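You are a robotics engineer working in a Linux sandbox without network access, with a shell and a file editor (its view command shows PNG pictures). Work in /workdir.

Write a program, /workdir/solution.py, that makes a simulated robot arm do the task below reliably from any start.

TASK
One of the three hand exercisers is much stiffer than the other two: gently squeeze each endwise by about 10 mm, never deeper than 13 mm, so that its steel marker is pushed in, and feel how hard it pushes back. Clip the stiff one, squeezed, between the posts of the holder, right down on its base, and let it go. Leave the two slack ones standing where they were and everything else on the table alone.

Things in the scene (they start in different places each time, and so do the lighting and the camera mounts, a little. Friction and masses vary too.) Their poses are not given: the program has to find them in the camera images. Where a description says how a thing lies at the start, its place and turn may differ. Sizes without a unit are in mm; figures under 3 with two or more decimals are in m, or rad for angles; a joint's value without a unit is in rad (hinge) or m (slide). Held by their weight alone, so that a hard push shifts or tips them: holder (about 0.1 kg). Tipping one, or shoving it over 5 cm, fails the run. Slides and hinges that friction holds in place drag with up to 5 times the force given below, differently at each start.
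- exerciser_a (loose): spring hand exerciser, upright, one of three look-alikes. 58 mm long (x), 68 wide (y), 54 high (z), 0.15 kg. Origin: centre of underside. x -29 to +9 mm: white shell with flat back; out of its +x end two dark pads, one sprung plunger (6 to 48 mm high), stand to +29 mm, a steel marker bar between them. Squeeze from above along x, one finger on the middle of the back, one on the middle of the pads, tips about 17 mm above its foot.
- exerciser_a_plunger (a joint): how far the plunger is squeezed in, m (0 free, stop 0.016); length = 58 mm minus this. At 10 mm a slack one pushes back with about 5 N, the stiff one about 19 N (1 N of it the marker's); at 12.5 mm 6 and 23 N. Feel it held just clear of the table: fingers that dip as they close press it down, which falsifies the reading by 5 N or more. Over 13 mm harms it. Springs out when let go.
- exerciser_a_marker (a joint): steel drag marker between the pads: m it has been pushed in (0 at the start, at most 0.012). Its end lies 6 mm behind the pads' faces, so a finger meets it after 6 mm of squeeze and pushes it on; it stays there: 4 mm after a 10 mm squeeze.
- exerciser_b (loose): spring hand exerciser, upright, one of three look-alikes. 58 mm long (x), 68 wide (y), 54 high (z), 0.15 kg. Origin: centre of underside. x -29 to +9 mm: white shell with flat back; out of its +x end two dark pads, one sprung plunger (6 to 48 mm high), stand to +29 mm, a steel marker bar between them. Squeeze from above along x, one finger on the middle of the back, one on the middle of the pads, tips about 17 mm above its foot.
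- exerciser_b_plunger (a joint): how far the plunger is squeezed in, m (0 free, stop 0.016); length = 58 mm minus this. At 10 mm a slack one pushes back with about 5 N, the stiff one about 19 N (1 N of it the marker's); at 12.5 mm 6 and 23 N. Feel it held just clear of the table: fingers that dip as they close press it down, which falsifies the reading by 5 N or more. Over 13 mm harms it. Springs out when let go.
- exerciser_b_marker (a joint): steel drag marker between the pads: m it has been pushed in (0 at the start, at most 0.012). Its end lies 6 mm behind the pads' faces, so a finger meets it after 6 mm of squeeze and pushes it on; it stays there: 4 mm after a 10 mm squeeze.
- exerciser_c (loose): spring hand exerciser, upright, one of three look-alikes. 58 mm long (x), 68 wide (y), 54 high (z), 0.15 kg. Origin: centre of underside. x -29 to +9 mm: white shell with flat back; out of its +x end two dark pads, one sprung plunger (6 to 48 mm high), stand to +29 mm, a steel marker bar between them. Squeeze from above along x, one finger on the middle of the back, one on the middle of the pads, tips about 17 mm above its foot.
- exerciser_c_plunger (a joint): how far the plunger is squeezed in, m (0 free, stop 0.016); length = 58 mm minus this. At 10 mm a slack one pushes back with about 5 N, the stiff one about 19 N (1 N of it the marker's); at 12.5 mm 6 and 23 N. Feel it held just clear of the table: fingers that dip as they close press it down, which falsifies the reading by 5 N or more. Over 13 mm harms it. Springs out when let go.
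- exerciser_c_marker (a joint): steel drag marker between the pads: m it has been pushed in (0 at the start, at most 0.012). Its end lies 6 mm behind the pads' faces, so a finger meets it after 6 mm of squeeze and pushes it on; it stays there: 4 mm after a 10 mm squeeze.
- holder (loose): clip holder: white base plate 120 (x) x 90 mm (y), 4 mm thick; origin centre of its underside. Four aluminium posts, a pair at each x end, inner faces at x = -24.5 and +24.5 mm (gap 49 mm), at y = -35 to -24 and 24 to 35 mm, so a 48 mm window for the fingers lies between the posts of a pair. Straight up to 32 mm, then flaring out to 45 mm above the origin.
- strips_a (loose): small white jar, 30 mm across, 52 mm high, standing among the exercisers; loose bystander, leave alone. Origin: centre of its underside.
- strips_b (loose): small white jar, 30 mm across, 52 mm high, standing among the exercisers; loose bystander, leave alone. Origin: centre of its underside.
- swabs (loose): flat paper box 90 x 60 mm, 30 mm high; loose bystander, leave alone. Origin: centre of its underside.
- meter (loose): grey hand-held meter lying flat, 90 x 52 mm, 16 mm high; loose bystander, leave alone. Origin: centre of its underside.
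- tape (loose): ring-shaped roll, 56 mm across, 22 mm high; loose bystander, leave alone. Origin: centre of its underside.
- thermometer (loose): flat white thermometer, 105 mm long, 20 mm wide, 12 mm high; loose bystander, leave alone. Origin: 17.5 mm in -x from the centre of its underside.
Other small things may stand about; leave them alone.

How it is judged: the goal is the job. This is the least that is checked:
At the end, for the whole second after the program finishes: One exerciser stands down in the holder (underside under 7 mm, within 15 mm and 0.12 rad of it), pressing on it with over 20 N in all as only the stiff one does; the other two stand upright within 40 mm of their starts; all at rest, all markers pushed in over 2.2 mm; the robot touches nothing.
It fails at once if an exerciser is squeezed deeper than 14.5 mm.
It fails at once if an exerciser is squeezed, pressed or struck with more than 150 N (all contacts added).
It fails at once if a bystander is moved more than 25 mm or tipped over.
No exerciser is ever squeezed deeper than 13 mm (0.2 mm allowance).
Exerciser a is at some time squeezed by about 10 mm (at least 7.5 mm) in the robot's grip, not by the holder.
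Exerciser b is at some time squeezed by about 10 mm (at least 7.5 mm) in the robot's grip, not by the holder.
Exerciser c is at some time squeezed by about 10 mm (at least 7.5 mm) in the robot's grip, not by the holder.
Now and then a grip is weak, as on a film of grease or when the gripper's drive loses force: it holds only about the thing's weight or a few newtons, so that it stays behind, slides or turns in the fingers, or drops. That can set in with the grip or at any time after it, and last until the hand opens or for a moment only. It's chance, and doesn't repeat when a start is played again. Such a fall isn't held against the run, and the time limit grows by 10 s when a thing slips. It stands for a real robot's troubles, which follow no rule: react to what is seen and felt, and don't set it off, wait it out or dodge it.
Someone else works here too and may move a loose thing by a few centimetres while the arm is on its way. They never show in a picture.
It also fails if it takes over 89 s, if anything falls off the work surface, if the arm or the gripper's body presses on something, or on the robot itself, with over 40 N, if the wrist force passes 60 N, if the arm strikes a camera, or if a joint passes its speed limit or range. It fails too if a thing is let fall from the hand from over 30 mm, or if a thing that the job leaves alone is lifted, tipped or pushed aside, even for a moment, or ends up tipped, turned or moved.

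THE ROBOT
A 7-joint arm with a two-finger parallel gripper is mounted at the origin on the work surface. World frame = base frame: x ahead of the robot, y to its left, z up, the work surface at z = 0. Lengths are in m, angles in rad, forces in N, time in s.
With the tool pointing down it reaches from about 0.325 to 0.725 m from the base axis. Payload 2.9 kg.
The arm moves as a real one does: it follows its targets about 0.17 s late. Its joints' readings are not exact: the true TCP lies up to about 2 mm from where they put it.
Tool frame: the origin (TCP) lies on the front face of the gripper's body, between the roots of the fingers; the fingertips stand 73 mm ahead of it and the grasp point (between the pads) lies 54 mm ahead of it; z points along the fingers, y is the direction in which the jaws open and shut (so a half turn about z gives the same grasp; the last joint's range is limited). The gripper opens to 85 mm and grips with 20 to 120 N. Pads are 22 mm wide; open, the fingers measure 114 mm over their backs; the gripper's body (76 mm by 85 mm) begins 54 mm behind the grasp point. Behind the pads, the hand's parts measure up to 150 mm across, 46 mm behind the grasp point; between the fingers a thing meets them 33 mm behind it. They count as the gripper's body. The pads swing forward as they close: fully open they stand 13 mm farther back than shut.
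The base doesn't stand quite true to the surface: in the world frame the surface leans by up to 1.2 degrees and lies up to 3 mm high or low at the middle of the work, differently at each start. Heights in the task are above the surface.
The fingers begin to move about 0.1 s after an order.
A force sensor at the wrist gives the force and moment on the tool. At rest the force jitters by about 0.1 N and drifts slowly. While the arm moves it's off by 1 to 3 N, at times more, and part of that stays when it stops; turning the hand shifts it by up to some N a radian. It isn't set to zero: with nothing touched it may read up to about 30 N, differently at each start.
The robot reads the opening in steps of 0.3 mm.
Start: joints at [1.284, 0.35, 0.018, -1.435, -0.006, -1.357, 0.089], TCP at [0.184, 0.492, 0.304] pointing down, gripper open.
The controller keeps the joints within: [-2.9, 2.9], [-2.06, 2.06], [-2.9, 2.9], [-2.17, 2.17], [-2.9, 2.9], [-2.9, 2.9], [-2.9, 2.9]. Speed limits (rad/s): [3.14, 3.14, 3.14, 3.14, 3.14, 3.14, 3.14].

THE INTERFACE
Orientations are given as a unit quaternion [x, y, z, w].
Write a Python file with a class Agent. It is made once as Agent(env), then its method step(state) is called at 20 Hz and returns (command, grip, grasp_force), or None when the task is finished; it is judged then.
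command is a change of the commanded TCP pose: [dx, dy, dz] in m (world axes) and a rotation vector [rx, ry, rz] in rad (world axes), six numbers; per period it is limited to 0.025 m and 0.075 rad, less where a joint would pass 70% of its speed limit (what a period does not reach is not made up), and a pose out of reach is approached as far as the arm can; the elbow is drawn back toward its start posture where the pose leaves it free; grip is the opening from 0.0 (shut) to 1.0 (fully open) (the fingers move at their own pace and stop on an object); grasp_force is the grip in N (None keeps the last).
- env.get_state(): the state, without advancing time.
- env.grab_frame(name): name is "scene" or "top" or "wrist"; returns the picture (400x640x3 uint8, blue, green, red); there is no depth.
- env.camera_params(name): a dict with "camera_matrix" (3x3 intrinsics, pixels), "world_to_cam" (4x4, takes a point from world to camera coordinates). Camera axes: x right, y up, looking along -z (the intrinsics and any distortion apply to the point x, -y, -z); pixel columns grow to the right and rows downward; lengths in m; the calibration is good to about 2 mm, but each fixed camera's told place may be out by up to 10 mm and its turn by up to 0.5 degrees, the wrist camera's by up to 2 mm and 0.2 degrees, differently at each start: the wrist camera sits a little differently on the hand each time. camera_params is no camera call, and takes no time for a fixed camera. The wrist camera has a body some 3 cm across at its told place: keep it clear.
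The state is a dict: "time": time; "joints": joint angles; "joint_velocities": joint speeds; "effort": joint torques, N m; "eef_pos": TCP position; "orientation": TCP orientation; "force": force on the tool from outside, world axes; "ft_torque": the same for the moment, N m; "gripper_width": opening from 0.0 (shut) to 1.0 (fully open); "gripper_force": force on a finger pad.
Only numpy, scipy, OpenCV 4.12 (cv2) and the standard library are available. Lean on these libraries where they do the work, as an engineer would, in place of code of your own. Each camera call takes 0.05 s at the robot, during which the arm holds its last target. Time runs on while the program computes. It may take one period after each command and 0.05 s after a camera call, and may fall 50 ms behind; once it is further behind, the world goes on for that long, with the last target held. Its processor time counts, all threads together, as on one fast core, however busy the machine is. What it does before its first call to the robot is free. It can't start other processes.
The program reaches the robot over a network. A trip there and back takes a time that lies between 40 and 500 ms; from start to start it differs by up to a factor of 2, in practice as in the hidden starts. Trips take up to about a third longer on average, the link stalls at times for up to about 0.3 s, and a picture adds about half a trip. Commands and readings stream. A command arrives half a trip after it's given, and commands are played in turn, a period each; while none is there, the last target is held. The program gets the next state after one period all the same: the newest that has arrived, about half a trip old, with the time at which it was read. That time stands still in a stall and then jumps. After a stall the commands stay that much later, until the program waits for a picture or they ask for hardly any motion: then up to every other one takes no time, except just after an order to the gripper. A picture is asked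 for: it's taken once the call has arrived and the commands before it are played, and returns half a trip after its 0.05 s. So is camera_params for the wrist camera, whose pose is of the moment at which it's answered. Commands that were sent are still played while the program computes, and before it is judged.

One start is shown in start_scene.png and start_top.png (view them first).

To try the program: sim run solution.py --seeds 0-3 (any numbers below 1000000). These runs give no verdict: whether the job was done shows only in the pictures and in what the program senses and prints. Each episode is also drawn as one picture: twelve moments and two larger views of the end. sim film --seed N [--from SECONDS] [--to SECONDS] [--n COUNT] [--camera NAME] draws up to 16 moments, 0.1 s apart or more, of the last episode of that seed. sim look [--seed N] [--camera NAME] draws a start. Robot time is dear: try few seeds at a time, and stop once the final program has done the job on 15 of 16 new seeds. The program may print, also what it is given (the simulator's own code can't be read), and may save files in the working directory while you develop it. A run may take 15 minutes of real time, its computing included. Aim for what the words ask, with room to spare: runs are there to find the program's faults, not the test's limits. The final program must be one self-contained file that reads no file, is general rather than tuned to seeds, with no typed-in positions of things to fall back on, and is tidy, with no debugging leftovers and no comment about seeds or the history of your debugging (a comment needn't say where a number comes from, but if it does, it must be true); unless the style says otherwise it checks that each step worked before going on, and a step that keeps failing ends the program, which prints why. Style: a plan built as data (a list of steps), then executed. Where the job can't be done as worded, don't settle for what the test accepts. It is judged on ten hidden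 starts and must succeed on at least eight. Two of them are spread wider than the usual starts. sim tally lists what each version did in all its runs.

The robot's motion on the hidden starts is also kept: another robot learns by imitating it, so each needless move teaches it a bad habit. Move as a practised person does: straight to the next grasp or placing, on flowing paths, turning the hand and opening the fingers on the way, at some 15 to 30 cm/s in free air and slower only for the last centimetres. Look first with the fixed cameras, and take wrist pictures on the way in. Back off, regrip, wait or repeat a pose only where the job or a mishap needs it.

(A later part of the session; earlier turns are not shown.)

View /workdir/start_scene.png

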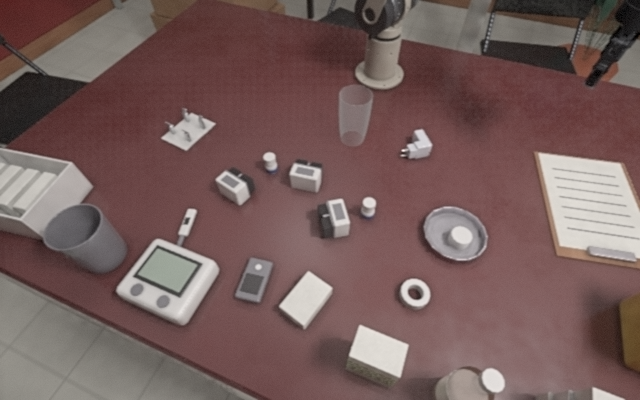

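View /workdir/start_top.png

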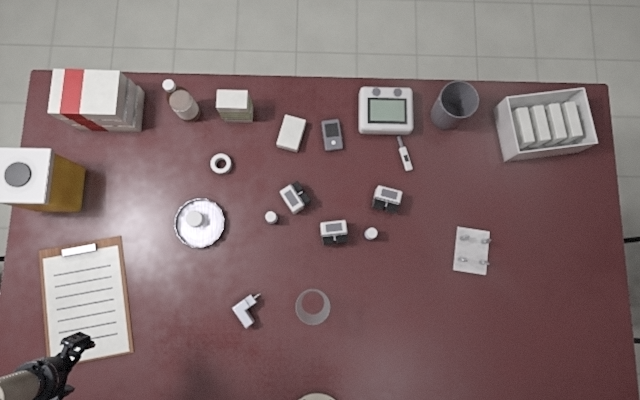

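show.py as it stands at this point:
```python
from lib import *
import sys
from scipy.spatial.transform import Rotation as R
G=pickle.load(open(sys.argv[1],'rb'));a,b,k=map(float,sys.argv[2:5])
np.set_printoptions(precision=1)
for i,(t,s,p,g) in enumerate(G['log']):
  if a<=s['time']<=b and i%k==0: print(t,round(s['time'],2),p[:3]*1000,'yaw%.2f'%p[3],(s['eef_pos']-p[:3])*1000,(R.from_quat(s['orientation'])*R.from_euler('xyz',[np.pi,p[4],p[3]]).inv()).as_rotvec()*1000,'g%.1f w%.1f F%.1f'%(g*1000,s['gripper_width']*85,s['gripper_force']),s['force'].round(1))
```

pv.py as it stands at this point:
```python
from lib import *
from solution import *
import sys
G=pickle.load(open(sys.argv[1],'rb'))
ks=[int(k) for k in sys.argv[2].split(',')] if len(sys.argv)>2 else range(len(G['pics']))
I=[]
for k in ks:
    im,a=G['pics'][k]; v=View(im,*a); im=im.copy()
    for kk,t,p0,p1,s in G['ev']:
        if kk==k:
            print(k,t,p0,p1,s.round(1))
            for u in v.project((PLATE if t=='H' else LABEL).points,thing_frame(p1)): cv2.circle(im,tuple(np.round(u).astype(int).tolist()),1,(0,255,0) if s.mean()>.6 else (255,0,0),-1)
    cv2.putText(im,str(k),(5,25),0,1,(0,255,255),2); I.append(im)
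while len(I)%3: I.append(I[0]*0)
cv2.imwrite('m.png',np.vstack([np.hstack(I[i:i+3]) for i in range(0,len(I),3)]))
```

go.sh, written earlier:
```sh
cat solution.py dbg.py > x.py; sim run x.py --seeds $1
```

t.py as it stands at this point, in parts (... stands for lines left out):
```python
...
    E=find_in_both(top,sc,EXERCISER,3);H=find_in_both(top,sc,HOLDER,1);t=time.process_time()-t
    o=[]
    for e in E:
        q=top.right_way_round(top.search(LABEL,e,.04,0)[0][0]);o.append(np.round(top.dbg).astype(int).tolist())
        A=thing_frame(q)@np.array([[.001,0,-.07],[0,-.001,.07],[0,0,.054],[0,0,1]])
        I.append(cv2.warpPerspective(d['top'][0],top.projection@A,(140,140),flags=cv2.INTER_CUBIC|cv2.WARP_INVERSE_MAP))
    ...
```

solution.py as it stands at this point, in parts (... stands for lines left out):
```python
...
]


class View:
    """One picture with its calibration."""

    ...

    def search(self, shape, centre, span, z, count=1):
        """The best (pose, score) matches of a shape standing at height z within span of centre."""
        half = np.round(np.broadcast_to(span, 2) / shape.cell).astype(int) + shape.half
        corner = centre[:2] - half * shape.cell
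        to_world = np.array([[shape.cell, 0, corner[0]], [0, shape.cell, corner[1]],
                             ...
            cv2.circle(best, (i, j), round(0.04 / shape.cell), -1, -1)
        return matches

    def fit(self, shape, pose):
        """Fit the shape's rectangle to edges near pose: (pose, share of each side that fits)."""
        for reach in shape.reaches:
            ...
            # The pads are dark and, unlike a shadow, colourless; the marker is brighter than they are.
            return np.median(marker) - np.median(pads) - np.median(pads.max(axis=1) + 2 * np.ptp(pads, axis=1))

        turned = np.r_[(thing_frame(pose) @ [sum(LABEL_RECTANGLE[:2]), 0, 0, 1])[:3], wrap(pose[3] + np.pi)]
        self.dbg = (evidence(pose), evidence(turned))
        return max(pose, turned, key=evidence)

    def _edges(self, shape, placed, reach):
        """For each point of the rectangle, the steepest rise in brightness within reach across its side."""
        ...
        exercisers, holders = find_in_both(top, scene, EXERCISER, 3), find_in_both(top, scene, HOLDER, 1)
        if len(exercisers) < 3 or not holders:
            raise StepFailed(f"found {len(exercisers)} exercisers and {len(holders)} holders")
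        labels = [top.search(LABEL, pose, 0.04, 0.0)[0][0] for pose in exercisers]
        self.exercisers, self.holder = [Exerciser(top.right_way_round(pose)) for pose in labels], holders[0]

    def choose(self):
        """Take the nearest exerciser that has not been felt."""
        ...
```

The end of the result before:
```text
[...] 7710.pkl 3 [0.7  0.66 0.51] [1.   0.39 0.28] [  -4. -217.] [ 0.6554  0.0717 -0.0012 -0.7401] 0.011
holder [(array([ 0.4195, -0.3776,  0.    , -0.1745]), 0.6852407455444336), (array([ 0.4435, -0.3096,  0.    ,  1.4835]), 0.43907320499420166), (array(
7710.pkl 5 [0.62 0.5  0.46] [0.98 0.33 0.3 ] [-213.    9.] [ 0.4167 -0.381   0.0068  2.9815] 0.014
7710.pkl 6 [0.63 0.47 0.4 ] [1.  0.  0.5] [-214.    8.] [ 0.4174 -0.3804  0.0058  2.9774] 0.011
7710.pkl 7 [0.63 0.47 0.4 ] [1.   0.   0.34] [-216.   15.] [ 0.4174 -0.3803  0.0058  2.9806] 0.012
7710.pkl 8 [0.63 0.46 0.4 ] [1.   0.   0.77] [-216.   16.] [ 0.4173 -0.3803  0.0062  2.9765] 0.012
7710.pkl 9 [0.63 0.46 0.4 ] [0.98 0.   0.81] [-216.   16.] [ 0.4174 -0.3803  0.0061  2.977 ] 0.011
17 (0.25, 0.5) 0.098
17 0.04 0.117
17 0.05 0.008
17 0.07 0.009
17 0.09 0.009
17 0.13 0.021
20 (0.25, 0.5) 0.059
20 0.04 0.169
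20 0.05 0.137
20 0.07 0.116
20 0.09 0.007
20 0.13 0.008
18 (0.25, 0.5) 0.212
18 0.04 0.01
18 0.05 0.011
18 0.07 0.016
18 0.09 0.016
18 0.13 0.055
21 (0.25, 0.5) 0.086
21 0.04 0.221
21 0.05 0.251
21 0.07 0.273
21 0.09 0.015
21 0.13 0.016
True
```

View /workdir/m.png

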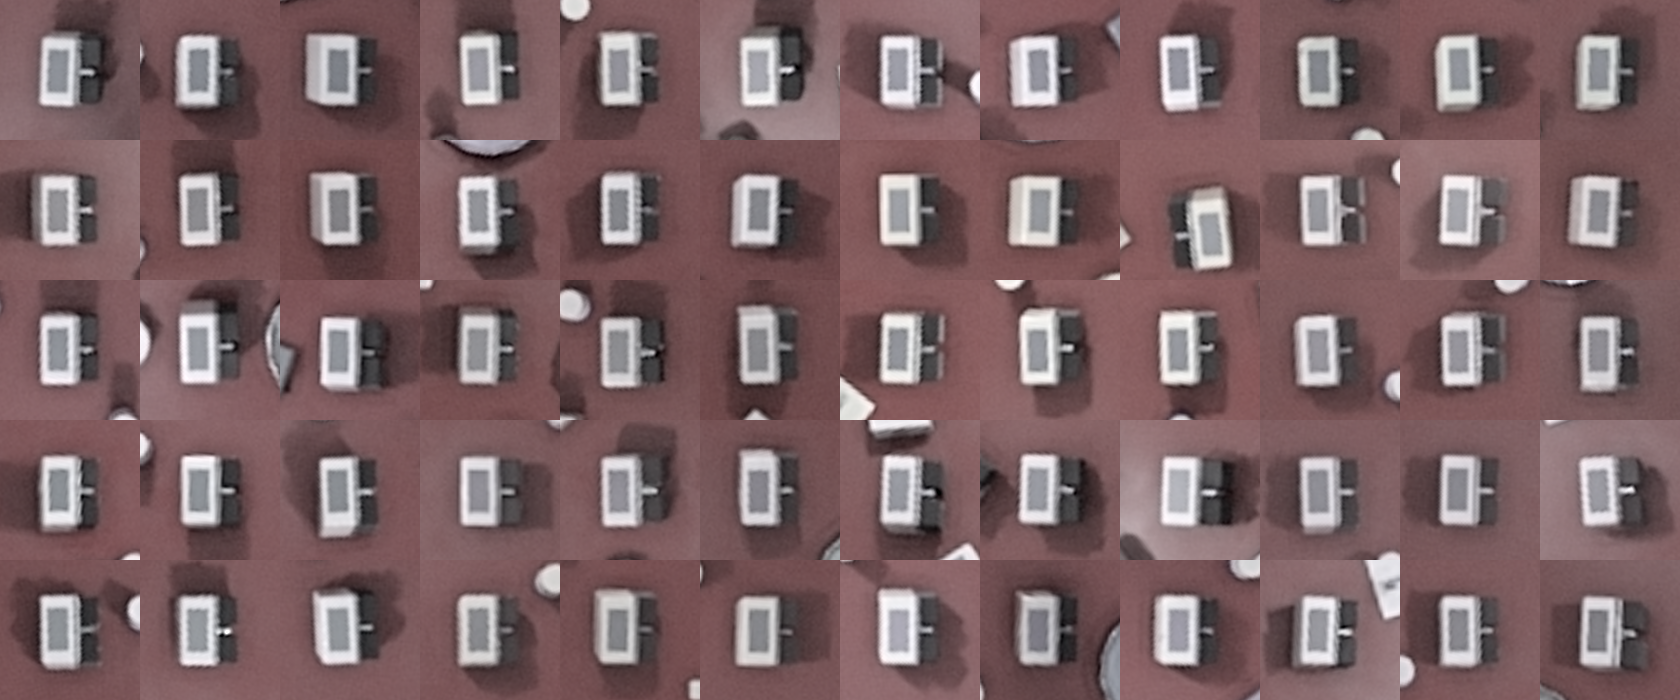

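```bash
cd /workdir; python3 - <<'E'
s=open('solution.py').read()
def rep(a,b):
    global s
    assert s.count(a)==1,a
    s=s.replace(a,b)
a=s.index("        half = np.round(np.broadcast_to(span");b=s.index("    def fit(self")
s=s[:a]+'''        reach = np.round(np.broadcast_to(span, 2) / shape.cell).astype(int)
        margin = np.maximum(0, shape.half + 2 - reach)  # OpenCV is slow on an image under twice the template's size
        half = reach + margin + shape.half
        x, y = centre[:2] - half * shape.cell
        to_world = np.array([[shape.cell, 0, x], [0, shape.cell, y], [0, 0, z + shape.height], [0, 0, 1]])
        plan = cv2.warpPerspective(self.grey, self.projection @ to_world, tuple(2 * half + 1),
                                   flags=cv2.INTER_LINEAR | cv2.WARP_INVERSE_MAP, borderMode=cv2.BORDER_REPLICATE)
        columns, rows = (slice(m, m + 2 * r + 1) for m, r in zip(margin, reach))
        scores = shape.scores(plan)[:, rows, columns]
        best, matches = scores.max(axis=0), []
        for _ in range(count):
            _, score, _, (i, j) = cv2.minMaxLoc(best)
            place = centre[:2] + (np.array([i, j]) - reach) * shape.cell
            matches.append((np.r_[place, z, shape.yaws[scores[:, j, i].argmax()]], score))
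            cv2.circle(best, (i, j), round(0.04 / shape.cell), -1, -1)
        return matches

'''+s[b:]
rep('''        turned = np.r_[(thing_frame(pose) @ [sum(LABEL_RECTANGLE[:2]), 0, 0, 1])[:3], wrap(pose[3] + np.pi)]
        self.dbg = (evidence(pose), evidence(turned))
        return max(pose, turned, key=evidence)
''','''        self.dbg = (evidence(pose), evidence(turned_about_label(pose)))
        return max(pose, turned_about_label(pose), key=evidence)
''')
rep('''class View:''','''def turned_about_label(pose):
    """The other pose of an exerciser that shows its label in the same place."""
    return np.r_[(thing_frame(pose) @ [sum(LABEL_RECTANGLE[:2]), 0, 0, 1])[:3], wrap(pose[3] + np.pi)]


class View:''')
rep('''        labels = [top.search(LABEL, pose, 0.04, 0.0)[0][0] for pose in exercisers]
        self.exercisers, self.holder = [Exerciser(top.right_way_round(pose)) for pose in labels], holders[0]
''','''        self.holder = holders[0]
        for pose in exercisers:
            either_way = [top.search(LABEL, guess, 0.008, 0.0)[0] for guess in (pose, turned_about_label(pose))]
            label, _ = max(either_way, key=lambda match: match[1])
            self.exercisers.append(Exerciser(top.right_way_round(label)))
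''')
open('solution.py','w').write(s)
E
sed -i 's/top.search(LABEL,e,.04,0)\[0\]\[0\]/max([top.search(LABEL,g,.008,0)[0] for g in (e,turned_about_label(e))],key=lambda m:m[1])[0]/' t.py; python3 t.py | head -20;  sh go.sh 2-5
```

```text
3 1 [[-187, 23], [-21, -164], [3, -139]] [0.597 0.388] 0.27
3 1 [[-182, 42], [0, -147], [-204, 55]] [0.561 0.272] 0.19
3 1 [[-149, 12], [-12, -183], [-23, -207]] [ 0.509 -0.252] 0.19
3 1 [[2, -164], [-19, -178], [-169, 12]] [ 0.409 -0.368] 0.22
3 1 [[24, -107], [-187, -1], [1, -145]] [ 0.481 -0.408] 0.23
3 1 [[-2, -197], [-6, -130], [-3, -144]] [ 0.569 -0.396] 0.21
3 1 [[-207, 19], [-17, -178], [-132, 27]] [ 0.561 -0.324] 0.19
3 1 [[-159, -4], [-194, -14], [-49, -154]] [0.433 0.292] 0.21
3 1 [[-196, -13], [-191, -11], [-191, -22]] [ 0.409 -0.368] 0.19
3 1 [[-118, -6], [-174, 18], [0, -155]] [ 0.417 -0.252] 0.19
3 1 [[-145, 16], [-212, 34], [-213, 0]] [0.533 0.284] 0.19
3 1 [[-26, -173], [-150, -5], [-174, 36]] [0.453 0.26 ] 0.19
3 1 [[8, -130], [-206, 39], [37, -138]] [ 0.493 -0.236] 0.2
3 1 [[-12, -187], [-194, 20], [11, -171]] [0.529 0.28 ] 0.2
3 1 [[-195, 24], [-173, 15], [-217, 26]] [ 0.509 -0.344] 0.19
3 1 [[-11, -131], [-15, -128], [-202, 23]] [ 0.497 -0.376] 0.2
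3 1 [[17, -127], [56, -182], [9, -178]] [ 0.401 -0.296] 0.21
3 1 [[-41, -188], [-29, -167], [-36, -177]] [ 0.473 -0.308] 0.2
3 1 [[-4, -209], [-149, 0], [-5, -189]] [ 0.573 -0.288] 0.19
3 1 [[-107, 31], [-13, -126], [-1, -132]] [ 0.585 -0.332] 0.19
seed 2: ran (28.65 s, 0.34 s of it while the program computed)
  peaks (forces smoothed over 0.04 s; joint_speed as a share of its limit): {'wrist_N': 15.88, 'joint_speed': 0.48}; upsets: ['exerciser_a was moved 19 mm at 2.2 s']
  printed:
    5.7 s: pushes back with 19.2 N, squeezed 9.9 mm
    inhand [-0.1  0.3 87.7] side -1.0 tilt 0.003 corr [-11.1   7.1 -72.6  42.8] sides [0.6 1.  0.3 0. ]
    seat dz -0.7 w 46.7 F 21.5
    clip [-0.1 -1.3  2. ] 0.004
    17.4 s: pushes back with 5.9 N, squeezed 10.2 mm
    25.2 s: pushes back with 7.1 N, squeezed 10.2 mm
    27.2 s: done
    data/run_705896163.pkl
seed 3: ran (26.92 s, 0.33 s of it while the program computed)
  peaks (forces smoothed over 0.04 s; joint_speed as a share of its limit): {'wrist_N': 30.31, 'joint_speed': 0.28}; upsets: ['exerciser_a was moved 25 mm at 2.9 s']
  printed:
    6.0 s: pushes back with 6.3 N, squeezed 10.2 mm
    11.8 s: pushes back with 5.6 N, squeezed 10.2 mm
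    18.5 s: pushes back with 19.0 N, squeezed 9.9 mm
    inhand [-0.8 -0.4 86.8] side 1.0 tilt -0.005 corr [  1.4   4.1 -65.6  -0.9] sides [0.8 0.  0.6 1. ]
    seat dz -2.9 w 46.7 F 21.9
    clip [-0.8 -0.  -0.6] -0.003
    25.5 s: done
    data/run_696642799.pkl
seed 4: ran (26.59 s, 0.54 s of it while the program computed)
  peaks (forces smoothed over 0.04 s; joint_speed as a share of its limit): {'wrist_N': 13.1, 'joint_speed': 0.39}
  printed:
    6.0 s: pushes back with 6.6 N, squeezed 10.2 mm
    12.2 s: pushes back with 4.9 N, squeezed 10.2 mm
    19.3 s: pushes back with 17.5 N, squeezed 9.9 mm
    inhand [-0.5 -0.2 88.2] side 1.0 tilt 0.011 corr [  3.9  -6.8 -62.   20.6] sides [0.6 1.  0.8 0. ]
    seat dz -1.8 w 46.7 F 19.3
    clip [ 1.2 -0.7  1.6] -0.001
    25.2 s: done
    data/run_696456682.pkl
seed 5: ran (28.13 s, 0.32 s of it while the program computed)
  peaks (forces smoothed over 0.04 s; joint_speed as a share of its limit): {'wrist_N': 25.83, 'joint_speed': 0.37}
  printed:
    5.7 s: pushes back with 18.4 N, squeezed 9.9 mm
    inhand [ 1.4  0.1 86.9] side 1.0 tilt -0.023 corr [ 10.   -7.2 -74.3  20.3] sides [0.4 1.  0.9 0. ]
    seat dz -1.7 w 46.7 F 20.2
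    clip [-0.3 -1.2  0.4] -0.001
    19.1 s: pushes back with 6.4 N, squeezed 10.2 mm
    24.9 s: pushes back with 4.5 N, squeezed 10.2 mm
    26.8 s: done
    data/run_701994308.pkl
seed 2 drawn, picture: /workdir/pics/film_31_2.png
seed 3 drawn, picture: /workdir/pics/film_31_3.png
seed 4 drawn, picture: /workdir/pics/film_31_4.png
seed 5 drawn, picture: /workdir/pics/film_31_5.png
4 run
```

View /workdir/pics/film_31_3.png

```bash
cd /workdir; python3 show.py data/run_696642799.pkl 3 26 3 | cut -d' ' -f1-60; python3 pv.py data/run_696642799.pkl 2,3,4,5,6 >/dev/null
```

View /workdir/m.png

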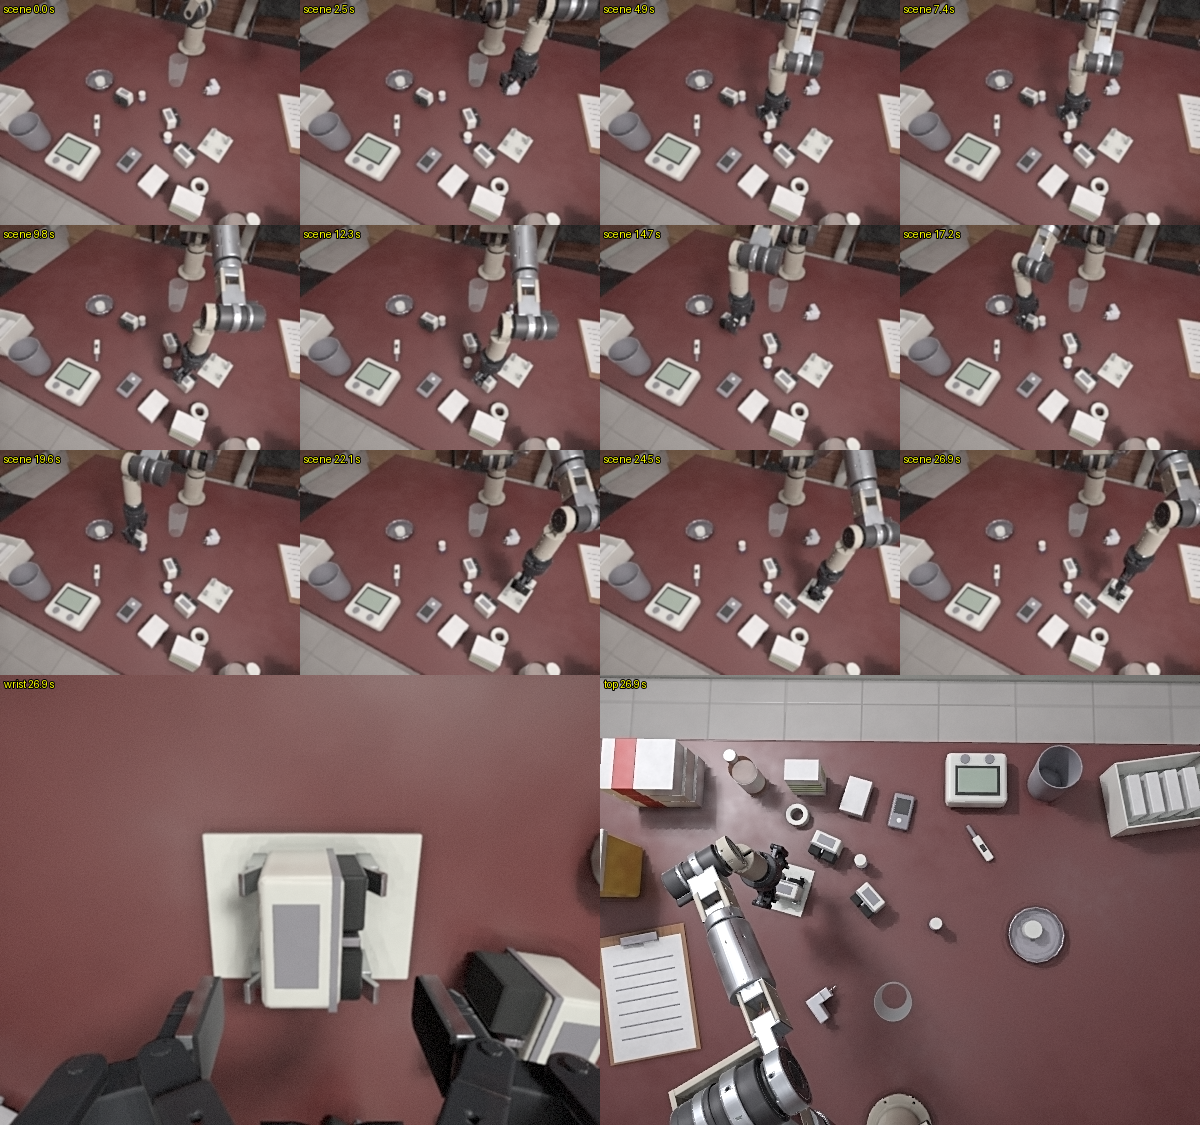

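```text
approach 3.08 [532.5  75.5 155.6] yaw0.70 [-11.2   7.7  20.9] [-2.8 -4.5 15.7] g70.0 w70.1 F0.0 [ 2.2 -1.5  0.3]
sight 3.23 [532.5  75.5 155. ] yaw0.70 [-3.  -1.3 10.2] [-1.5 -3.   2. ] g70.0 w70.1 F0.0 [ 3.2 -1.2  0. ]
sight 3.38 [532.5  75.5 155. ] yaw0.70 [-0.3 -0.1  3.5] [ 2.9 -2.7  0.6] g70.0 w70.1 F0.0 [ 2.8 -0.5 -0.2]
straddle 3.72 [532.5  76.2 153.4] yaw0.70 [ 0.9 -0.3  2.2] [ 1.4 -2.1 -2.9] g70.0 w70.1 F0.0 [ 2.7 -0.5  0.1]
straddle 3.87 [532.4  79.7 145.4] yaw0.72 [ 0.4 -4.   9.2] [  0.4  -0.3 -19.2] g70.0 w70.1 F0.0 [ 2.6 -0.2  0.1]
straddle 4.02 [532.4  82.2 131.5] yaw0.73 [ 0.2 -5.6 20.9] [  0.3  -0.9 -26.6] g70.0 w70.1 F0.0 [ 3.3 -0.6  0.2]
straddle 4.17 [532.4  82.5 115. ] yaw0.73 [ 0.2 -2.9 29.8] [  0.6  -1.6 -14.1] g70.0 w70.1 F0.0 [ 3.3 -0.1  0.3]
straddle 4.32 [532.4  82.5  98.3] yaw0.73 [-0.  -0.6 32.6] [ 0.3 -0.6 -3.4] g70.0 w70.1 F0.0 [ 3.2 -0.3  0.2]
straddle 4.47 [532.4  82.5  86.6] yaw0.73 [-0.1 -0.2 28. ] [-0.1  0.1 -0.5] g70.0 w70.1 F0.0 [ 3.1 -0.2  0.7]
straddle 4.62 [532.4  82.5  84.2] yaw0.73 [-0.2 -0.3 14.4] [-0.2  0.5  0.4] g70.0 w70.1 F0.0 [ 3.  -0.1 -0.2]
squeeze 4.77 [532.4  82.5  84.2] yaw0.73 [-0.3 -0.4  3.8] [-0.2  0.8  0.4] g64.5 w70.1 F0.0 [ 2.5 -0.2 -0.4]
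squeeze 4.92 [532.4  82.5  84.8] yaw0.73 [-0.1 -0.5  0.1] [-0.1  0.1  0. ] g56.8 w70.1 F0.0 [ 2.8 -0.1 -0. ]
squeeze 5.07 [532.4  82.5  85.7] yaw0.73 [-0.1 -0.4 -1.6] [-0.2  0.3  0. ] g53.4 w59.0 F0.0 [ 3.1 -0.4  0.3]
squeeze 5.22 [532.4  82.5  86.6] yaw0.73 [ 0.5 -1.1 -2.4] [-1.8 -0.5 -1.2] g50.0 w55.2 F2.0 [ 4.3 -2.5  3.5]
squeeze 5.37 [532.4  82.5  88.6] yaw0.73 [ 1.2 -1.8 -4.3] [-5.3 -1.1 -1.7] g47.8 w51.9 F3.7 [ 4.3 -1.4  6.4]
squeeze 5.52 [532.4  82.5  92.8] yaw0.73 [ 1.8 -2.4 -8. ] [-7.6 -2.3 -2.4] g47.8 w48.6 F7.9 [ 4.3 -2.2 11. ]
feel 5.67 [532.4  82.5  94.2] yaw0.73 [-0.5 -0.3 -8.9] [-0.8  3.7 -6.2] g47.8 w47.8 F6.3 [ 2.8 -1.  -1.6]
feel 5.82 [532.4  82.5  94.2] yaw0.73 [-1.6  1.2 -4.8] [-0.3  4.8 -1.1] g47.8 w47.8 F6.3 [ 3.4 -0.4 -1.6]
set_down 5.97 [532.4  82.5  94.1] yaw0.73 [-1.3  1.  -1.9] [-0.2  2.9  0.9] g47.8 w47.8 F6.3 [ 3.1 -0.  -1.8]
set_down 6.12 [532.4  82.5  89.9] yaw0.73 [-0.8  0.1  3.4] [-0.2  1.5  0.1] g47.8 w47.8 F6.3 [ 3.  -0.2 -1.8]
set_down 6.27 [532.4  82.5  84. ] yaw0.73 [-0.5 -0.1  9.4] [-0.1  1.2 -0.2] g47.8 w47.8 F6.2 [ 2.9 -0.  -1.8]
set_down 6.42 [532.4  82.5  83.2] yaw0.73 [0.9 0.  9.5] [ 1.5 -4.7 -0.2] g47.8 w47.8 F6.3 [ 3.1  0.  -1.6]
set_down 6.57 [532.4  82.5  83.2] yaw0.73 [ 0.6 -0.   4.6] [ 1.4 -4.3 -0.2] g47.8 w47.8 F6.2 [ 2.9  0.  -1.5]
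let_go 6.72 [532.4  82.5  83.2] yaw0.73 [ 0.3 -0.2  1.9] [ 0.5 -2.3 -1.6] g54.5 w47.8 F5.9 [2.7 0.1 1.6]
let_go 6.87 [532.4  82.5  83.2] yaw0.73 [0.2 0.3 1.2] [ 0.5 -1.3 -1.7] g70.0 w50.5 F3.3 [2.1 0.8 0.7]
let_go 7.02 [532.4  82.5  83.2] yaw0.73 [-0.5  1.3 -0. ] [0.1 0.5 1.7] g70.0 w57.3 F0.4 [ 2.9 -0.2  0. ]
approach 7.17 [532.4  82.5  87.4] yaw0.73 [-0.2  1.2 -4.5] [ 0.  -0.7  2.2] g70.0 w69.8 F0.0 [ 2.8 -0.5  0.2]
approach 7.32 [532.4  82.5 108.1] yaw0.73 [ -0.    0.2 -25.4] [-0.2 -0.2  0.7] g70.0 w70.1 F0.0 [ 2.8 -0.5 -0. ]
approach 7.47 [532.4  82.5 137.5] yaw0.73 [ -2.4  -0.9 -52.4] [-2.1  8.7 -0.5] g70.0 w70.1 F0.0 [ 3.3  0.1 -0.8]
approach 7.62 [536.7  86.  162.8] yaw0.75 [ -6.7  -5.9 -57. ] [ -2.3   8.6 -16.2] g70.0 w70.1 F0.0 [ 3.  -0.2 -0.4]
approach 7.77 [557.8 103.2 171.7] yaw0.81 [-26.6 -23.8 -38.1] [ -2.1   6.6 -82.1] g70.0 w70.1 F0.0 [ 2.5 -0.9  0.1]
approach 7.92 [587.7 127.5 172. ] yaw0.90 [-49.7 -44.9 -15. ] [  -3.4    7.5 -157.5] g70.0 w70.1 F0.0 [ 2.2 -1.6  0.8]
approach 8.07 [617.9 152.1 172. ] yaw1.00 [-58.9 -52.6  -1. ] [  -1.3    0.6 -187.1] g70.0 w70.1 F0.0 [ 2.9 -0.6  0.6]
approach 8.22 [646.7 175.5 171.4] yaw1.08 [-59.5 -53.1   2. ] [  -1.5    0.9 -188.4] g70.0 w70.1 F0.0 [ 1.7 -0.3 -0.2]
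approach 8.37 [661.8 187.8 165.1] yaw1.13 [-44.4 -41.2   8.7] [  -1.7    0.5 -142.2] g70.0 w70.1 F0.0 [ 2.4 -0.6  0.9]
approach 8.52 [663.2 188.9 156.8] yaw1.13 [-18.2 -20.5  15.6] [  0.   -2.7 -64.5] g70.0 w70.1 F0.0 [4.5 0.1 0.7]
approach 8.67 [663.2 188.9 155. ] yaw1.13 [-4.7 -7.7 10.8] [  0.2  -2.  -19.2] g70.0 w70.1 F0.0 [2.9 0.4 0.5]
sight 8.82 [663.2 188.9 155. ] yaw1.13 [-2.1 -2.3  3.7] [-1.1  1.9 -3.8] g70.0 w70.1 F0.0 [ 2.8  0.1 -0.3]
straddle 9.15 [663.2 188.8 154.4] yaw1.14 [-0.5  0.5  0.8] [0.1 0.7 1. ] g70.0 w70.1 F0.0 [ 2.8 -0.   0.1]
straddle 9.3 [662.8 187.7 147.8] yaw1.14 [0.1 1.6 7.2] [-0.3  0.1 -6. ] g70.0 w70.1 F0.0 [2.5 0.  0.3]
straddle 9.45 [662.4 186.7 133.7] yaw1.15 [ 1.6  1.9 20.6] [ -0.5  -3.  -11.9] g70.0 w70.1 F0.0 [ 2.3 -0.2  0.4]
straddle 9.6 [662.3 186.6 117.1] yaw1.15 [ 2.4  1.4 31.2] [-0.1 -6.7 -6.1] g70.0 w70.1 F0.0 [ 2.6 -0.1  0.9]
straddle 9.75 [662.3 186.6 100.4] yaw1.15 [ 1.   0.6 33.3] [-0.1 -2.9 -1.1] g70.0 w70.1 F0.0 [3.2 0.1 0.6]
straddle 9.9 [662.3 186.6  88.7] yaw1.15 [ 0.5 -0.5 28.3] [-0.2 -1.  -0.8] g70.0 w70.1 F0.0 [ 2.8 -0.3  0.6]
straddle 10.05 [662.3 186.6  86.3] yaw1.15 [ 0.4 -1.4 14.5] [-0.3  0.  -1.7] g70.0 w70.1 F0.0 [ 2.8  0.5 -0.5]
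squeeze 10.2 [662.3 186.6  86.3] yaw1.15 [ 0.4 -2.2  3.8] [-0.2  0.5 -2.8] g64.5 w70.1 F0.0 [ 2.6 -0.  -0.1]
squeeze 10.35 [662.3 186.6  86.9] yaw1.15 [ 0.7 -2.9  0.1] [-0.1 -0.1 -4. ] g56.8 w70.1 F0.0 [ 2.5 -0.1 -0.1]
squeeze 10.5 [662.3 186.6  87.8] yaw1.15 [ 0.6 -3.3 -1.2] [-0.5  0.3 -3.9] g53.4 w59.0 F0.0 [ 1.8 -0.2  0.5]
squeeze 10.65 [662.3 186.6  88.7] yaw1.15 [ 0.6 -2.1 -1.7] [-1.4 -1.5 -3.1] g50.0 w55.2 F2.2 [ 3.5 -1.6  3.2]
squeeze 10.8 [662.3 186.6  90.7] yaw1.15 [ 0.7 -1.8 -3.3] [-2.8 -2.7 -0.9] g47.8 w51.9 F3.7 [ 4.1 -0.8  6.5]
squeeze 10.95 [662.3 186.6  94.9] yaw1.15 [ 1.2 -2.1 -7. ] [-6.6 -5.   2.4] g47.8 w48.6 F6.5 [ 4.7  0.2 10.7]
feel 11.1 [662.3 186.6  96.3] yaw1.15 [ 0.8 -2.1 -8.3] [-7.3 -3.1  2.8] g47.8 w47.8 F6.6 [4.9 0.1 8.4]
feel 11.25 [662.3 186.6  96.3] yaw1.15 [-0.7 -1.9 -8.2] [-7.2  3.4  2.2] g47.8 w47.8 F6.3 [ 4.1 -0.2  5.1]
feel 11.4 [662.3 186.6  96.3] yaw1.15 [-2.4 -1.  -8. ] [-2.6  9.6 -0.7] g47.8 w47.8 F5.9 [ 3.3 -0.2  1. ]
feel 11.55 [662.3 186.6  96.3] yaw1.15 [-2.7  0.  -6.2] [-1.5  9.6  0.7] g47.8 w47.8 F5.6 [ 2.6  0.1 -1.3]
feel 11.7 [662.3 186.6  96.3] yaw1.15 [-1.2  0.2 -2.7] [-0.5  3.9  0.7] g47.8 w47.8 F5.6 [ 2.6  0.  -1.2]
set_down 11.85 [662.3 186.6  94.1] yaw1.15 [-0.6 -0.3  1. ] [-0.5  1.5  0.3] g47.8 w47.8 F5.6 [ 2.7  0.  -1.5]
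set_down 12.0 [662.3 186.6  87.5] yaw1.15 [-0.3 -0.4  8.1] [-0.   0.8 -0.4] g47.8 w47.8 F5.6 [ 3.   0.2 -1.4]
set_down 12.15 [662.3 186.6  85.3] yaw1.15 [ 0.  -0.2 10.3] [ 0.2 -1.  -0.2] g47.8 w47.8 F5.6 [ 2.6  0.  -1.4]
set_down 12.3 [662.3 186.6  85.3] yaw1.15 [2.3 0.5 9.5] [  3.2 -10.1  -0.4] g47.8 w47.8 F5.6 [ 2.6  0.1 -0.6]
set_down 12.45 [662.3 186.6  85.3] yaw1.15 [1.6 0.2 4.7] [ 1.8 -6.5 -0.3] g47.8 w47.8 F5.6 [ 2.9 -0.  -1.4]
let_go 12.6 [662.3 186.6  85.3] yaw1.15 [1.1 0.  2.8] [ 0.6 -4.4  0.2] g54.5 w47.8 F5.1 [2.2 0.7 4.5]
let_go 12.75 [662.3 186.6  85.3] yaw1.15 [0.5 0.4 2. ] [ 0.6 -2.7  0.6] g70.0 w50.5 F3.1 [2.2 0.2 3.1]
let_go 12.9 [662.3 186.6  85.3] yaw1.15 [-0.7  1.2  0. ] [0.  0.7 2.2] g70.0 w57.3 F0.4 [2.8 0.3 0.1]
approach 13.05 [662.3 186.6  89.4] yaw1.15 [-0.7  1.1 -4.7] [-0.5  0.5  2.4] g70.0 w69.8 F0.0 [ 2.8  0.1 -0. ]
approach 13.2 [662.3 186.6 109.6] yaw1.15 [ -0.4   0.9 -24.9] [ 0.5 -0.2  1.4] g70.0 w70.1 F0.0 [ 2.8  0.2 -0. ]
approach 13.35 [662.3 186.6 138.3] yaw1.15 [ -2.9  -0.2 -53.4] [-3.   9.9  1.3] g70.0 w70.1 F0.0 [ 2.6 -0.2 -0.9]
approach 13.5 [660.1 181.1 163.1] yaw1.15 [  0.4   3.7 -57.5] [-4.9  8.5 -4.7] g70.0 w70.1 F0.0 [ 3.5  1.2 -0.4]
approach 13.65 [649.1 154.6 171.7] yaw1.17 [ 12.7  28.9 -37.1] [ -4.1   3.6 -24.9] g70.0 w70.1 F0.0 [ 3.4  0.3 -0.2]
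approach 13.8 [633.4 117.  172. ] yaw1.20 [ 25.7  63.4 -12.6] [ -0.2  -2.6 -38.7] g70.0 w70.1 F0.0 [3.5 0.2 1.5]
approach 13.95 [617.7  79.  172. ] yaw1.23 [30.2 79.1 -1.1] [  2.6  -0.8 -41.5] g70.0 w70.1 F0.0 [2.5 0.5 0.4]
approach 14.1 [601.9  41.1 172. ] yaw1.26 [32.2 80.3  1.1] [  1.8  -0.6 -44.4] g70.0 w70.1 F0.0 [1.7 0.7 0.1]
approach 14.25 [586.1   3.1 172. ] yaw1.28 [32.8 80.3  1.6] [  1.6  -0.8 -43.8] g70.0 w70.1 F0.0 [ 2.2  0.3 -0.4]
approach 14.4 [570.3 -34.8 172. ] yaw1.31 [33.2 80.1  1.8] [  1.5  -1.1 -42.4] g70.0 w70.1 F0.0 [2.6 0.3 0.2]
approach 14.55 [554.6 -72.8 172. ] yaw1.34 [33.5 79.9  1.9] [  1.4  -1.4 -40.6] g70.0 w70.1 F0.0 [ 2.5  0.2 -0. ]
approach 14.7 [ 538.8 -110.7  172. ] yaw1.36 [33.8 79.7  1.9] [  1.2  -1.7 -38.7] g70.0 w70.1 F0.0 [2.  0.4 0.3]
approach 14.85 [ 525.3 -143.3  170.2] yaw1.39 [31.8 74.2  3.8] [  1.1  -1.9 -32.6] g70.0 w70.1 F0.0 [ 1.8 -0.9  0.7]
approach 15.0 [ 520.5 -154.7  161.9] yaw1.40 [21.3 47.7 12.1] [  0.8  -2.3 -13.1] g70.0 w70.1 F0.0 [ 2.5  0.1 -0.3]
approach 15.15 [ 520.4 -155.   155.6] yaw1.40 [ 7.8 13.2 15.7] [-0.3 -2.8 -3.1] g70.0 w70.1 F0.0 [ 3.3 -0.   1.3]
sight 15.3 [ 520.4 -155.   155. ] yaw1.40 [ 0.8 -0.8 11.5] [-2.5 -3.8 -1.8] g70.0 w70.1 F0.0 [ 1.6 -0.9  0.2]
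sight 15.45 [ 520.4 -155.   155. ] yaw1.40 [3.2 6.  5.1] [ 0.7 -7.7 14.6] g70.0 w70.1 F0.0 [2.1 0.4 0.3]
sight 15.6 [ 520.4 -155.   155. ] yaw1.40 [1.2 2.  1.8] [ 0.7 -3.8  6.3] g70.0 w70.1 F0.0 [ 2.5  0.4 -0.3]
straddle 15.94 [ 520.2 -154.6  154.6] yaw1.40 [ 0.2 -0.9  0.5] [-0.2 -0.5  0.6] g70.0 w70.1 F0.0 [3.  0.1 0.2]
straddle 16.09 [ 517.7 -150.1  150.7] yaw1.40 [ 2.9 -4.2  4.3] [-0.3  0.  -0.3] g70.0 w70.1 F0.0 [ 2.5  0.  -0.3]
straddle 16.24 [ 513.  -141.6  143. ] yaw1.40 [  6.9 -12.2  10.8] [-0.6 -0.1 -5.9] g70.0 w70.1 F0.0 [ 2.9 -0.1  0.7]
straddle 16.39 [ 509.5 -135.3  132.4] yaw1.41 [  6.6 -16.8  15.9] [  0.4   2.3 -13.6] g70.0 w70.1 F0.0 [ 2.3 -0.3  0.6]
straddle 16.54 [ 508.8 -134.   116.9] yaw1.41 [  2.8 -10.9  23. ] [  0.5   4.6 -10.3] g70.0 w70.1 F0.0 [ 2.4 -0.5  0.2]
straddle 16.69 [ 508.8 -134.   100.1] yaw1.41 [ 2.   0.  32.1] [-0.3 -1.8  3.6] g70.0 w70.1 F0.0 [ 1.9 -0.5  1. ]
straddle 16.84 [ 508.8 -134.    85.7] yaw1.41 [ 1.1  1.2 32.3] [-0.6 -3.4  3.6] g70.0 w70.1 F0.0 [ 3.1  0.9 -0.2]
straddle 16.99 [ 508.8 -134.    80.7] yaw1.41 [ 0.6  1.2 20.2] [-0.5 -1.3  3.3] g70.0 w70.1 F0.0 [ 2.8 -0.1  0.3]
straddle 17.14 [ 508.8 -134.    80.5] yaw1.41 [0.1 1.  6.8] [0.2 0.1 1.7] g70.0 w70.1 F0.0 [ 2.8  0.8 -0.8]
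squeeze 17.29 [ 508.8 -134.    80.8] yaw1.41 [0.  0.5 1. ] [0.  0.1 0.6] g57.9 w70.1 F0.0 [ 2.8  0.2 -0.2]
squeeze 17.44 [ 508.8 -134.    81.7] yaw1.41 [ 0.  0. -1.] [-0.1 -0.3  0.2] g54.5 w64.4 F0.0 [2.3 0.5 0.4]
squeeze 17.59 [ 508.8 -134.    82.6] yaw1.41 [-0.3 -0.1 -1.5] [0.1 0.9 0.2] g51.2 w56.5 F5.4 [1.7 1.5 7.4]
squeeze 17.74 [ 508.8 -134.    83.5] yaw1.41 [-0.8 -0.4 -2.1] [ 0.3  2.3 -0.3] g47.8 w53.3 F10.4 [-2.9  3.4 18.7]
squeeze 17.89 [ 508.8 -134.    87.7] yaw1.41 [-1.4 -0.5 -5.7] [ 0.6  4.6 -0.7] g47.8 w50.0 F20.1 [-4.8  5.6 32.9]
feel 18.04 [ 508.8 -134.    90.5] yaw1.41 [-1.8 -0.5 -8. ] [ 0.9  5.4 -0.8] g47.8 w48.4 F20.8 [ 0.6  3.5 19.2]
feel 18.19 [ 508.8 -134.    90.5] yaw1.41 [-2.3 -0.7 -7.8] [ 1.3  5.5 -1.7] g47.8 w48.1 F18.8 [ 4.4 -0.1  1.9]
feel 18.34 [ 508.8 -134.    90.5] yaw1.41 [-3.7 -0.9 -6. ] [ 1.4 10.2 -2.1] g47.8 w48.1 F19.0 [ 2.9  0.5 -1.7]
feel 18.49 [ 508.8 -134.    90.5] yaw1.41 [-1.7 -0.5 -2.8] [ 1.   4.5 -1.3] g47.8 w48.1 F19.0 [ 2.9  0.1 -1.7]
carry 18.64 [ 508.8 -134.    94.4] yaw1.41 [-0.8 -0.3 -5.1] [ 0.4  1.9 -0.5] g46.3 w48.1 F19.0 [ 2.7  0.3 -2. ]
carry 18.79 [ 508.8 -134.   113.4] yaw1.41 [ -0.5  -0.2 -23.2] [ 0.3  1.  -0.2] g46.3 w46.7 F21.2 [ 2.8  0.5 -2.3]
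carry 18.94 [ 508.8 -134.   140.3] yaw1.41 [ -0.6  -0.1 -44. ] [ 0.4  1.7 -0. ] g46.3 w46.7 F21.3 [ 2.8  0.4 -2.3]
carry 19.09 [ 509.6 -128.2  163.6] yaw1.41 [ -0.9  -6.1 -48.4] [0.1 0.5 1.3] g46.3 w46.7 F21.3 [ 2.4  0.  -2.8]
carry 19.24 [513.2 -99.3 171.8] yaw1.40 [ -4.2 -34.7 -31.3] [-0.1 -0.9  8.8] g46.3 w46.7 F21.3 [ 2.7 -0.3 -1.3]
carry 19.39 [518.4 -58.3 172. ] yaw1.39 [ -9.5 -72.2 -10.3] [-0.9 -2.4  3.1] g46.3 w46.7 F21.3 [ 3.  -1.8 -1.6]
carry 19.54 [523.6 -17.  172. ] yaw1.38 [-11.9 -87.9  -1.2] [-0.9 -1.  -0.7] g46.3 w46.7 F21.3 [ 3.9 -1.4 -1.7]
carry 19.69 [528.8  24.3 172. ] yaw1.37 [ -9.1 -83.    1. ] [ 3.  -4.1 13.3] g46.3 w46.7 F21.2 [ 3.3  0.6 -1.1]
carry 19.84 [534.   65.6 172. ] yaw1.36 [-10.6 -83.4   1.4] [ 3.3 -2.1 12.9] g46.3 w46.7 F21.3 [ 3.4 -0.8 -2.1]
carry 19.99 [539.2 106.9 172. ] yaw1.35 [-10.  -83.8   4.6] [ 3.9 -8.3 11.1] g46.3 w46.7 F21.3 [ 2.5  0.3 -1.7]
carry 20.14 [544.4 148.2 172. ] yaw1.34 [-10.1 -83.7   5. ] [ 4.5 -8.3 10. ] g46.3 w46.7 F21.3 [ 2.1 -0.3 -2.7]
carry 20.29 [549.6 189.5 172. ] yaw1.33 [-10.1 -83.8   5.1] [ 5.  -7.9  8.7] g46.3 w46.7 F21.3 [ 2.2  0.7 -2.7]
carry 20.44 [554.8 230.8 172. ] yaw1.32 [-10.  -83.9   5.3] [ 5.4 -7.4  7.6] g46.3 w46.7 F21.3 [ 2.4 -0.3 -2. ]
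carry 20.59 [559.3 266.2 170.1] yaw1.31 [ -9.3 -77.9   7.3] [ 5.6 -7.   5.3] g46.3 w46.7 F21.3 [ 2.8  0.5 -1.8]
carry 20.74 [560.9 278.6 162.9] yaw1.31 [ -5.7 -49.5  14.5] [ 6.1 -6.7 -2.2] g46.3 w46.7 F21.3 [ 1.7 -0.6 -1.9]
carry 20.89 [560.9 279.  159.1] yaw1.31 [ -2.7 -15.5  15.6] [ 7.8 -6.4 -6.3] g46.3 w46.7 F21.3 [ 2.8  1.3 -0.6]
sight_holder 21.04 [560.9 279.  159. ] yaw1.31 [-1.4 -3.4  7.4] [ 2.6 -2.  -4.8] g46.3 w46.7 F21.3 [ 2.4  1.  -2.3]
sight_holder 21.19 [560.9 279.  159. ] yaw1.31 [-0.9 -1.5  2.1] [-0.3  1.3 -3.9] g46.3 w46.7 F21.3 [ 2.9  0.4 -1.9]
seat 21.53 [561.1 279.4 157.7] yaw1.31 [ 0.7 -2.8  1.4] [ 0.4  0.6 -4.5] g46.3 w46.7 F21.3 [ 2.6  0.1 -1.8]
seat 21.68 [561.8 281.4 151.2] yaw1.31 [ 0.5 -5.6  7.7] [-0.7 -0.2 -4.6] g46.3 w46.7 F21.3 [ 2.7 -0.1 -1.5]
seat 21.83 [562.3 282.9 143.3] yaw1.31 [-0.6 -4.5 13.5] [-0.8 -0.9 -0.2] g46.3 w46.7 F21.3 [ 2.6 -0.  -1.1]
seat 21.98 [562.3 283.1 136.7] yaw1.31 [-0.1 -2.  14.2] [-0.6 -1.4  1.4] g46.3 w46.7 F21.3 [ 2.6  0.2 -2. ]
seat 22.13 [562.3 283.1 130.3] yaw1.31 [ 1.4  0.1 14.6] [ 1.  -4.3  1.3] g46.3 w46.7 F21.3 [ 2.7 -0.2 -2. ]
seat 22.28 [562.3 283.1 123.8] yaw1.31 [ 1.5  0.3 14.3] [ 0.8 -4.3  0.9] g46.3 w46.7 F21.3 [ 2.6  0.6 -1.5]
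seat 22.43 [562.3 283.1 116.8] yaw1.31 [ 0.7  0.1 14. ] [ 0.5 -2.   0.2] g46.3 w46.7 F21.3 [ 2.4  0.2 -1.6]
seat 22.58 [562.3 283.1 108.9] yaw1.31 [ 0.2 -0.1 15. ] [ 0.2 -0.9 -0.1] g46.3 w46.7 F21.3 [ 2.7 -0.1 -1.5]
seat 22.73 [562.3 283.1 101.4] yaw1.31 [ 0.1 -0.2 15.2] [ 0.1 -0.5 -0.4] g46.3 w46.7 F21.3 [ 3.   0.4 -1.3]
seat 22.88 [562.3 283.1  96.5] yaw1.31 [-0.1 -0.2 12.3] [ 0.  -0.1  4.2] g46.3 w46.7 F21.2 [ 2.5  0.2 -1.8]
seat 23.03 [562.3 283.1  93.6] yaw1.31 [-0.1 -0.3  8.1] [-0.1  0.   2.6] g46.3 w46.7 F21.2 [ 3.3  0.  -1.8]
seat 23.18 [562.3 283.1  92.2] yaw1.31 [-0.2 -0.3  4.5] [-0.1  0.1  1.4] g46.3 w46.7 F21.2 [ 2.8  0.3 -1.5]
seat 23.33 [562.3 283.1  91.2] yaw1.31 [-0.1 -0.3  2.7] [-0.1 -0.   0.7] g46.3 w46.7 F21.2 [ 3.2 -0.1 -1.8]
seat 23.48 [562.3 283.1  90.1] yaw1.31 [-0.1 -0.3  2.1] [-0.  -0.1  0.3] g46.3 w46.7 F21.2 [ 2.9  0.4 -2. ]
seat 23.63 [562.3 283.1  89.1] yaw1.31 [-0.1 -0.2  2. ] [ 0.  -0.1 -0.1] g46.3 w46.7 F21.2 [ 2.9  0.2 -1.8]
seat 23.78 [562.3 283.1  88. ] yaw1.31 [ 0.  -0.3  2.6] [-0.2 -0.5  5.3] g46.3 w46.7 F21.6 [2.  0.1 2. ]
let_go 23.93 [562.3 283.1  88.6] yaw1.31 [ 0.  -0.3  2. ] [-0.6 -0.4  4.3] g47.8 w46.7 F22.1 [1.2 0.  8.4]
let_go 24.08 [562.3 283.1  88.6] yaw1.31 [ 0.  -0.3  1.9] [-0.7 -0.8  4. ] g50.0 w47.0 F19.1 [1.9 0.4 8. ]
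let_go 24.23 [562.3 283.1  88.6] yaw1.31 [-0.1 -0.1  1.5] [-0.8 -0.7  3.7] g70.0 w48.9 F1.6 [2.3 0.1 1.6]
check_clip 24.38 [562.3 283.1  89.9] yaw1.31 [-0.1 -0.2 -1.6] [ 0.2 -0.2  0.6] g70.0 w57.1 F0.0 [2.5 0.7 0.3]
check_clip 24.53 [562.3 283.1 103.6] yaw1.31 [ -0.   -0.5 -15.3] [ 0.  -0.1 -0.3] g70.0 w70.1 F0.0 [2.8 0.3 0.3]
check_clip 24.68 [562.3 283.1 129.6] yaw1.31 [ -0.7  -0.5 -41.4] [-1.   2.2 -0.2] g70.0 w70.1 F0.0 [3.5 0.2 0.5]
check_clip 24.83 [562.3 283.1 153.1] yaw1.31 [ -3.1  -2.  -53.9] [-6.9 11.5 -0.3] g70.0 w70.1 F0.0 [ 2.6  0.3 -1.2]
check_clip 24.98 [562.3 283.1 161.3] yaw1.31 [ -0.7  -1.3 -34.8] [-4.1  3.1 -0.8] g70.0 w70.1 F0.0 [ 2.4  1.6 -0.2]
check_clip 25.13 [562.3 283.1 161.6] yaw1.31 [ -0.5  -0.8 -13.2] [-3.4  1.1 -0.1] g70.0 w70.1 F0.0 [2.9 0.5 0.2]
check_clip 25.28 [562.3 283.1 161.6] yaw1.31 [-0.7  0.2 -3.4] [-1.5  0.5  1. ] g70.0 w70.1 F0.0 [3.1 0.4 0.1]
```

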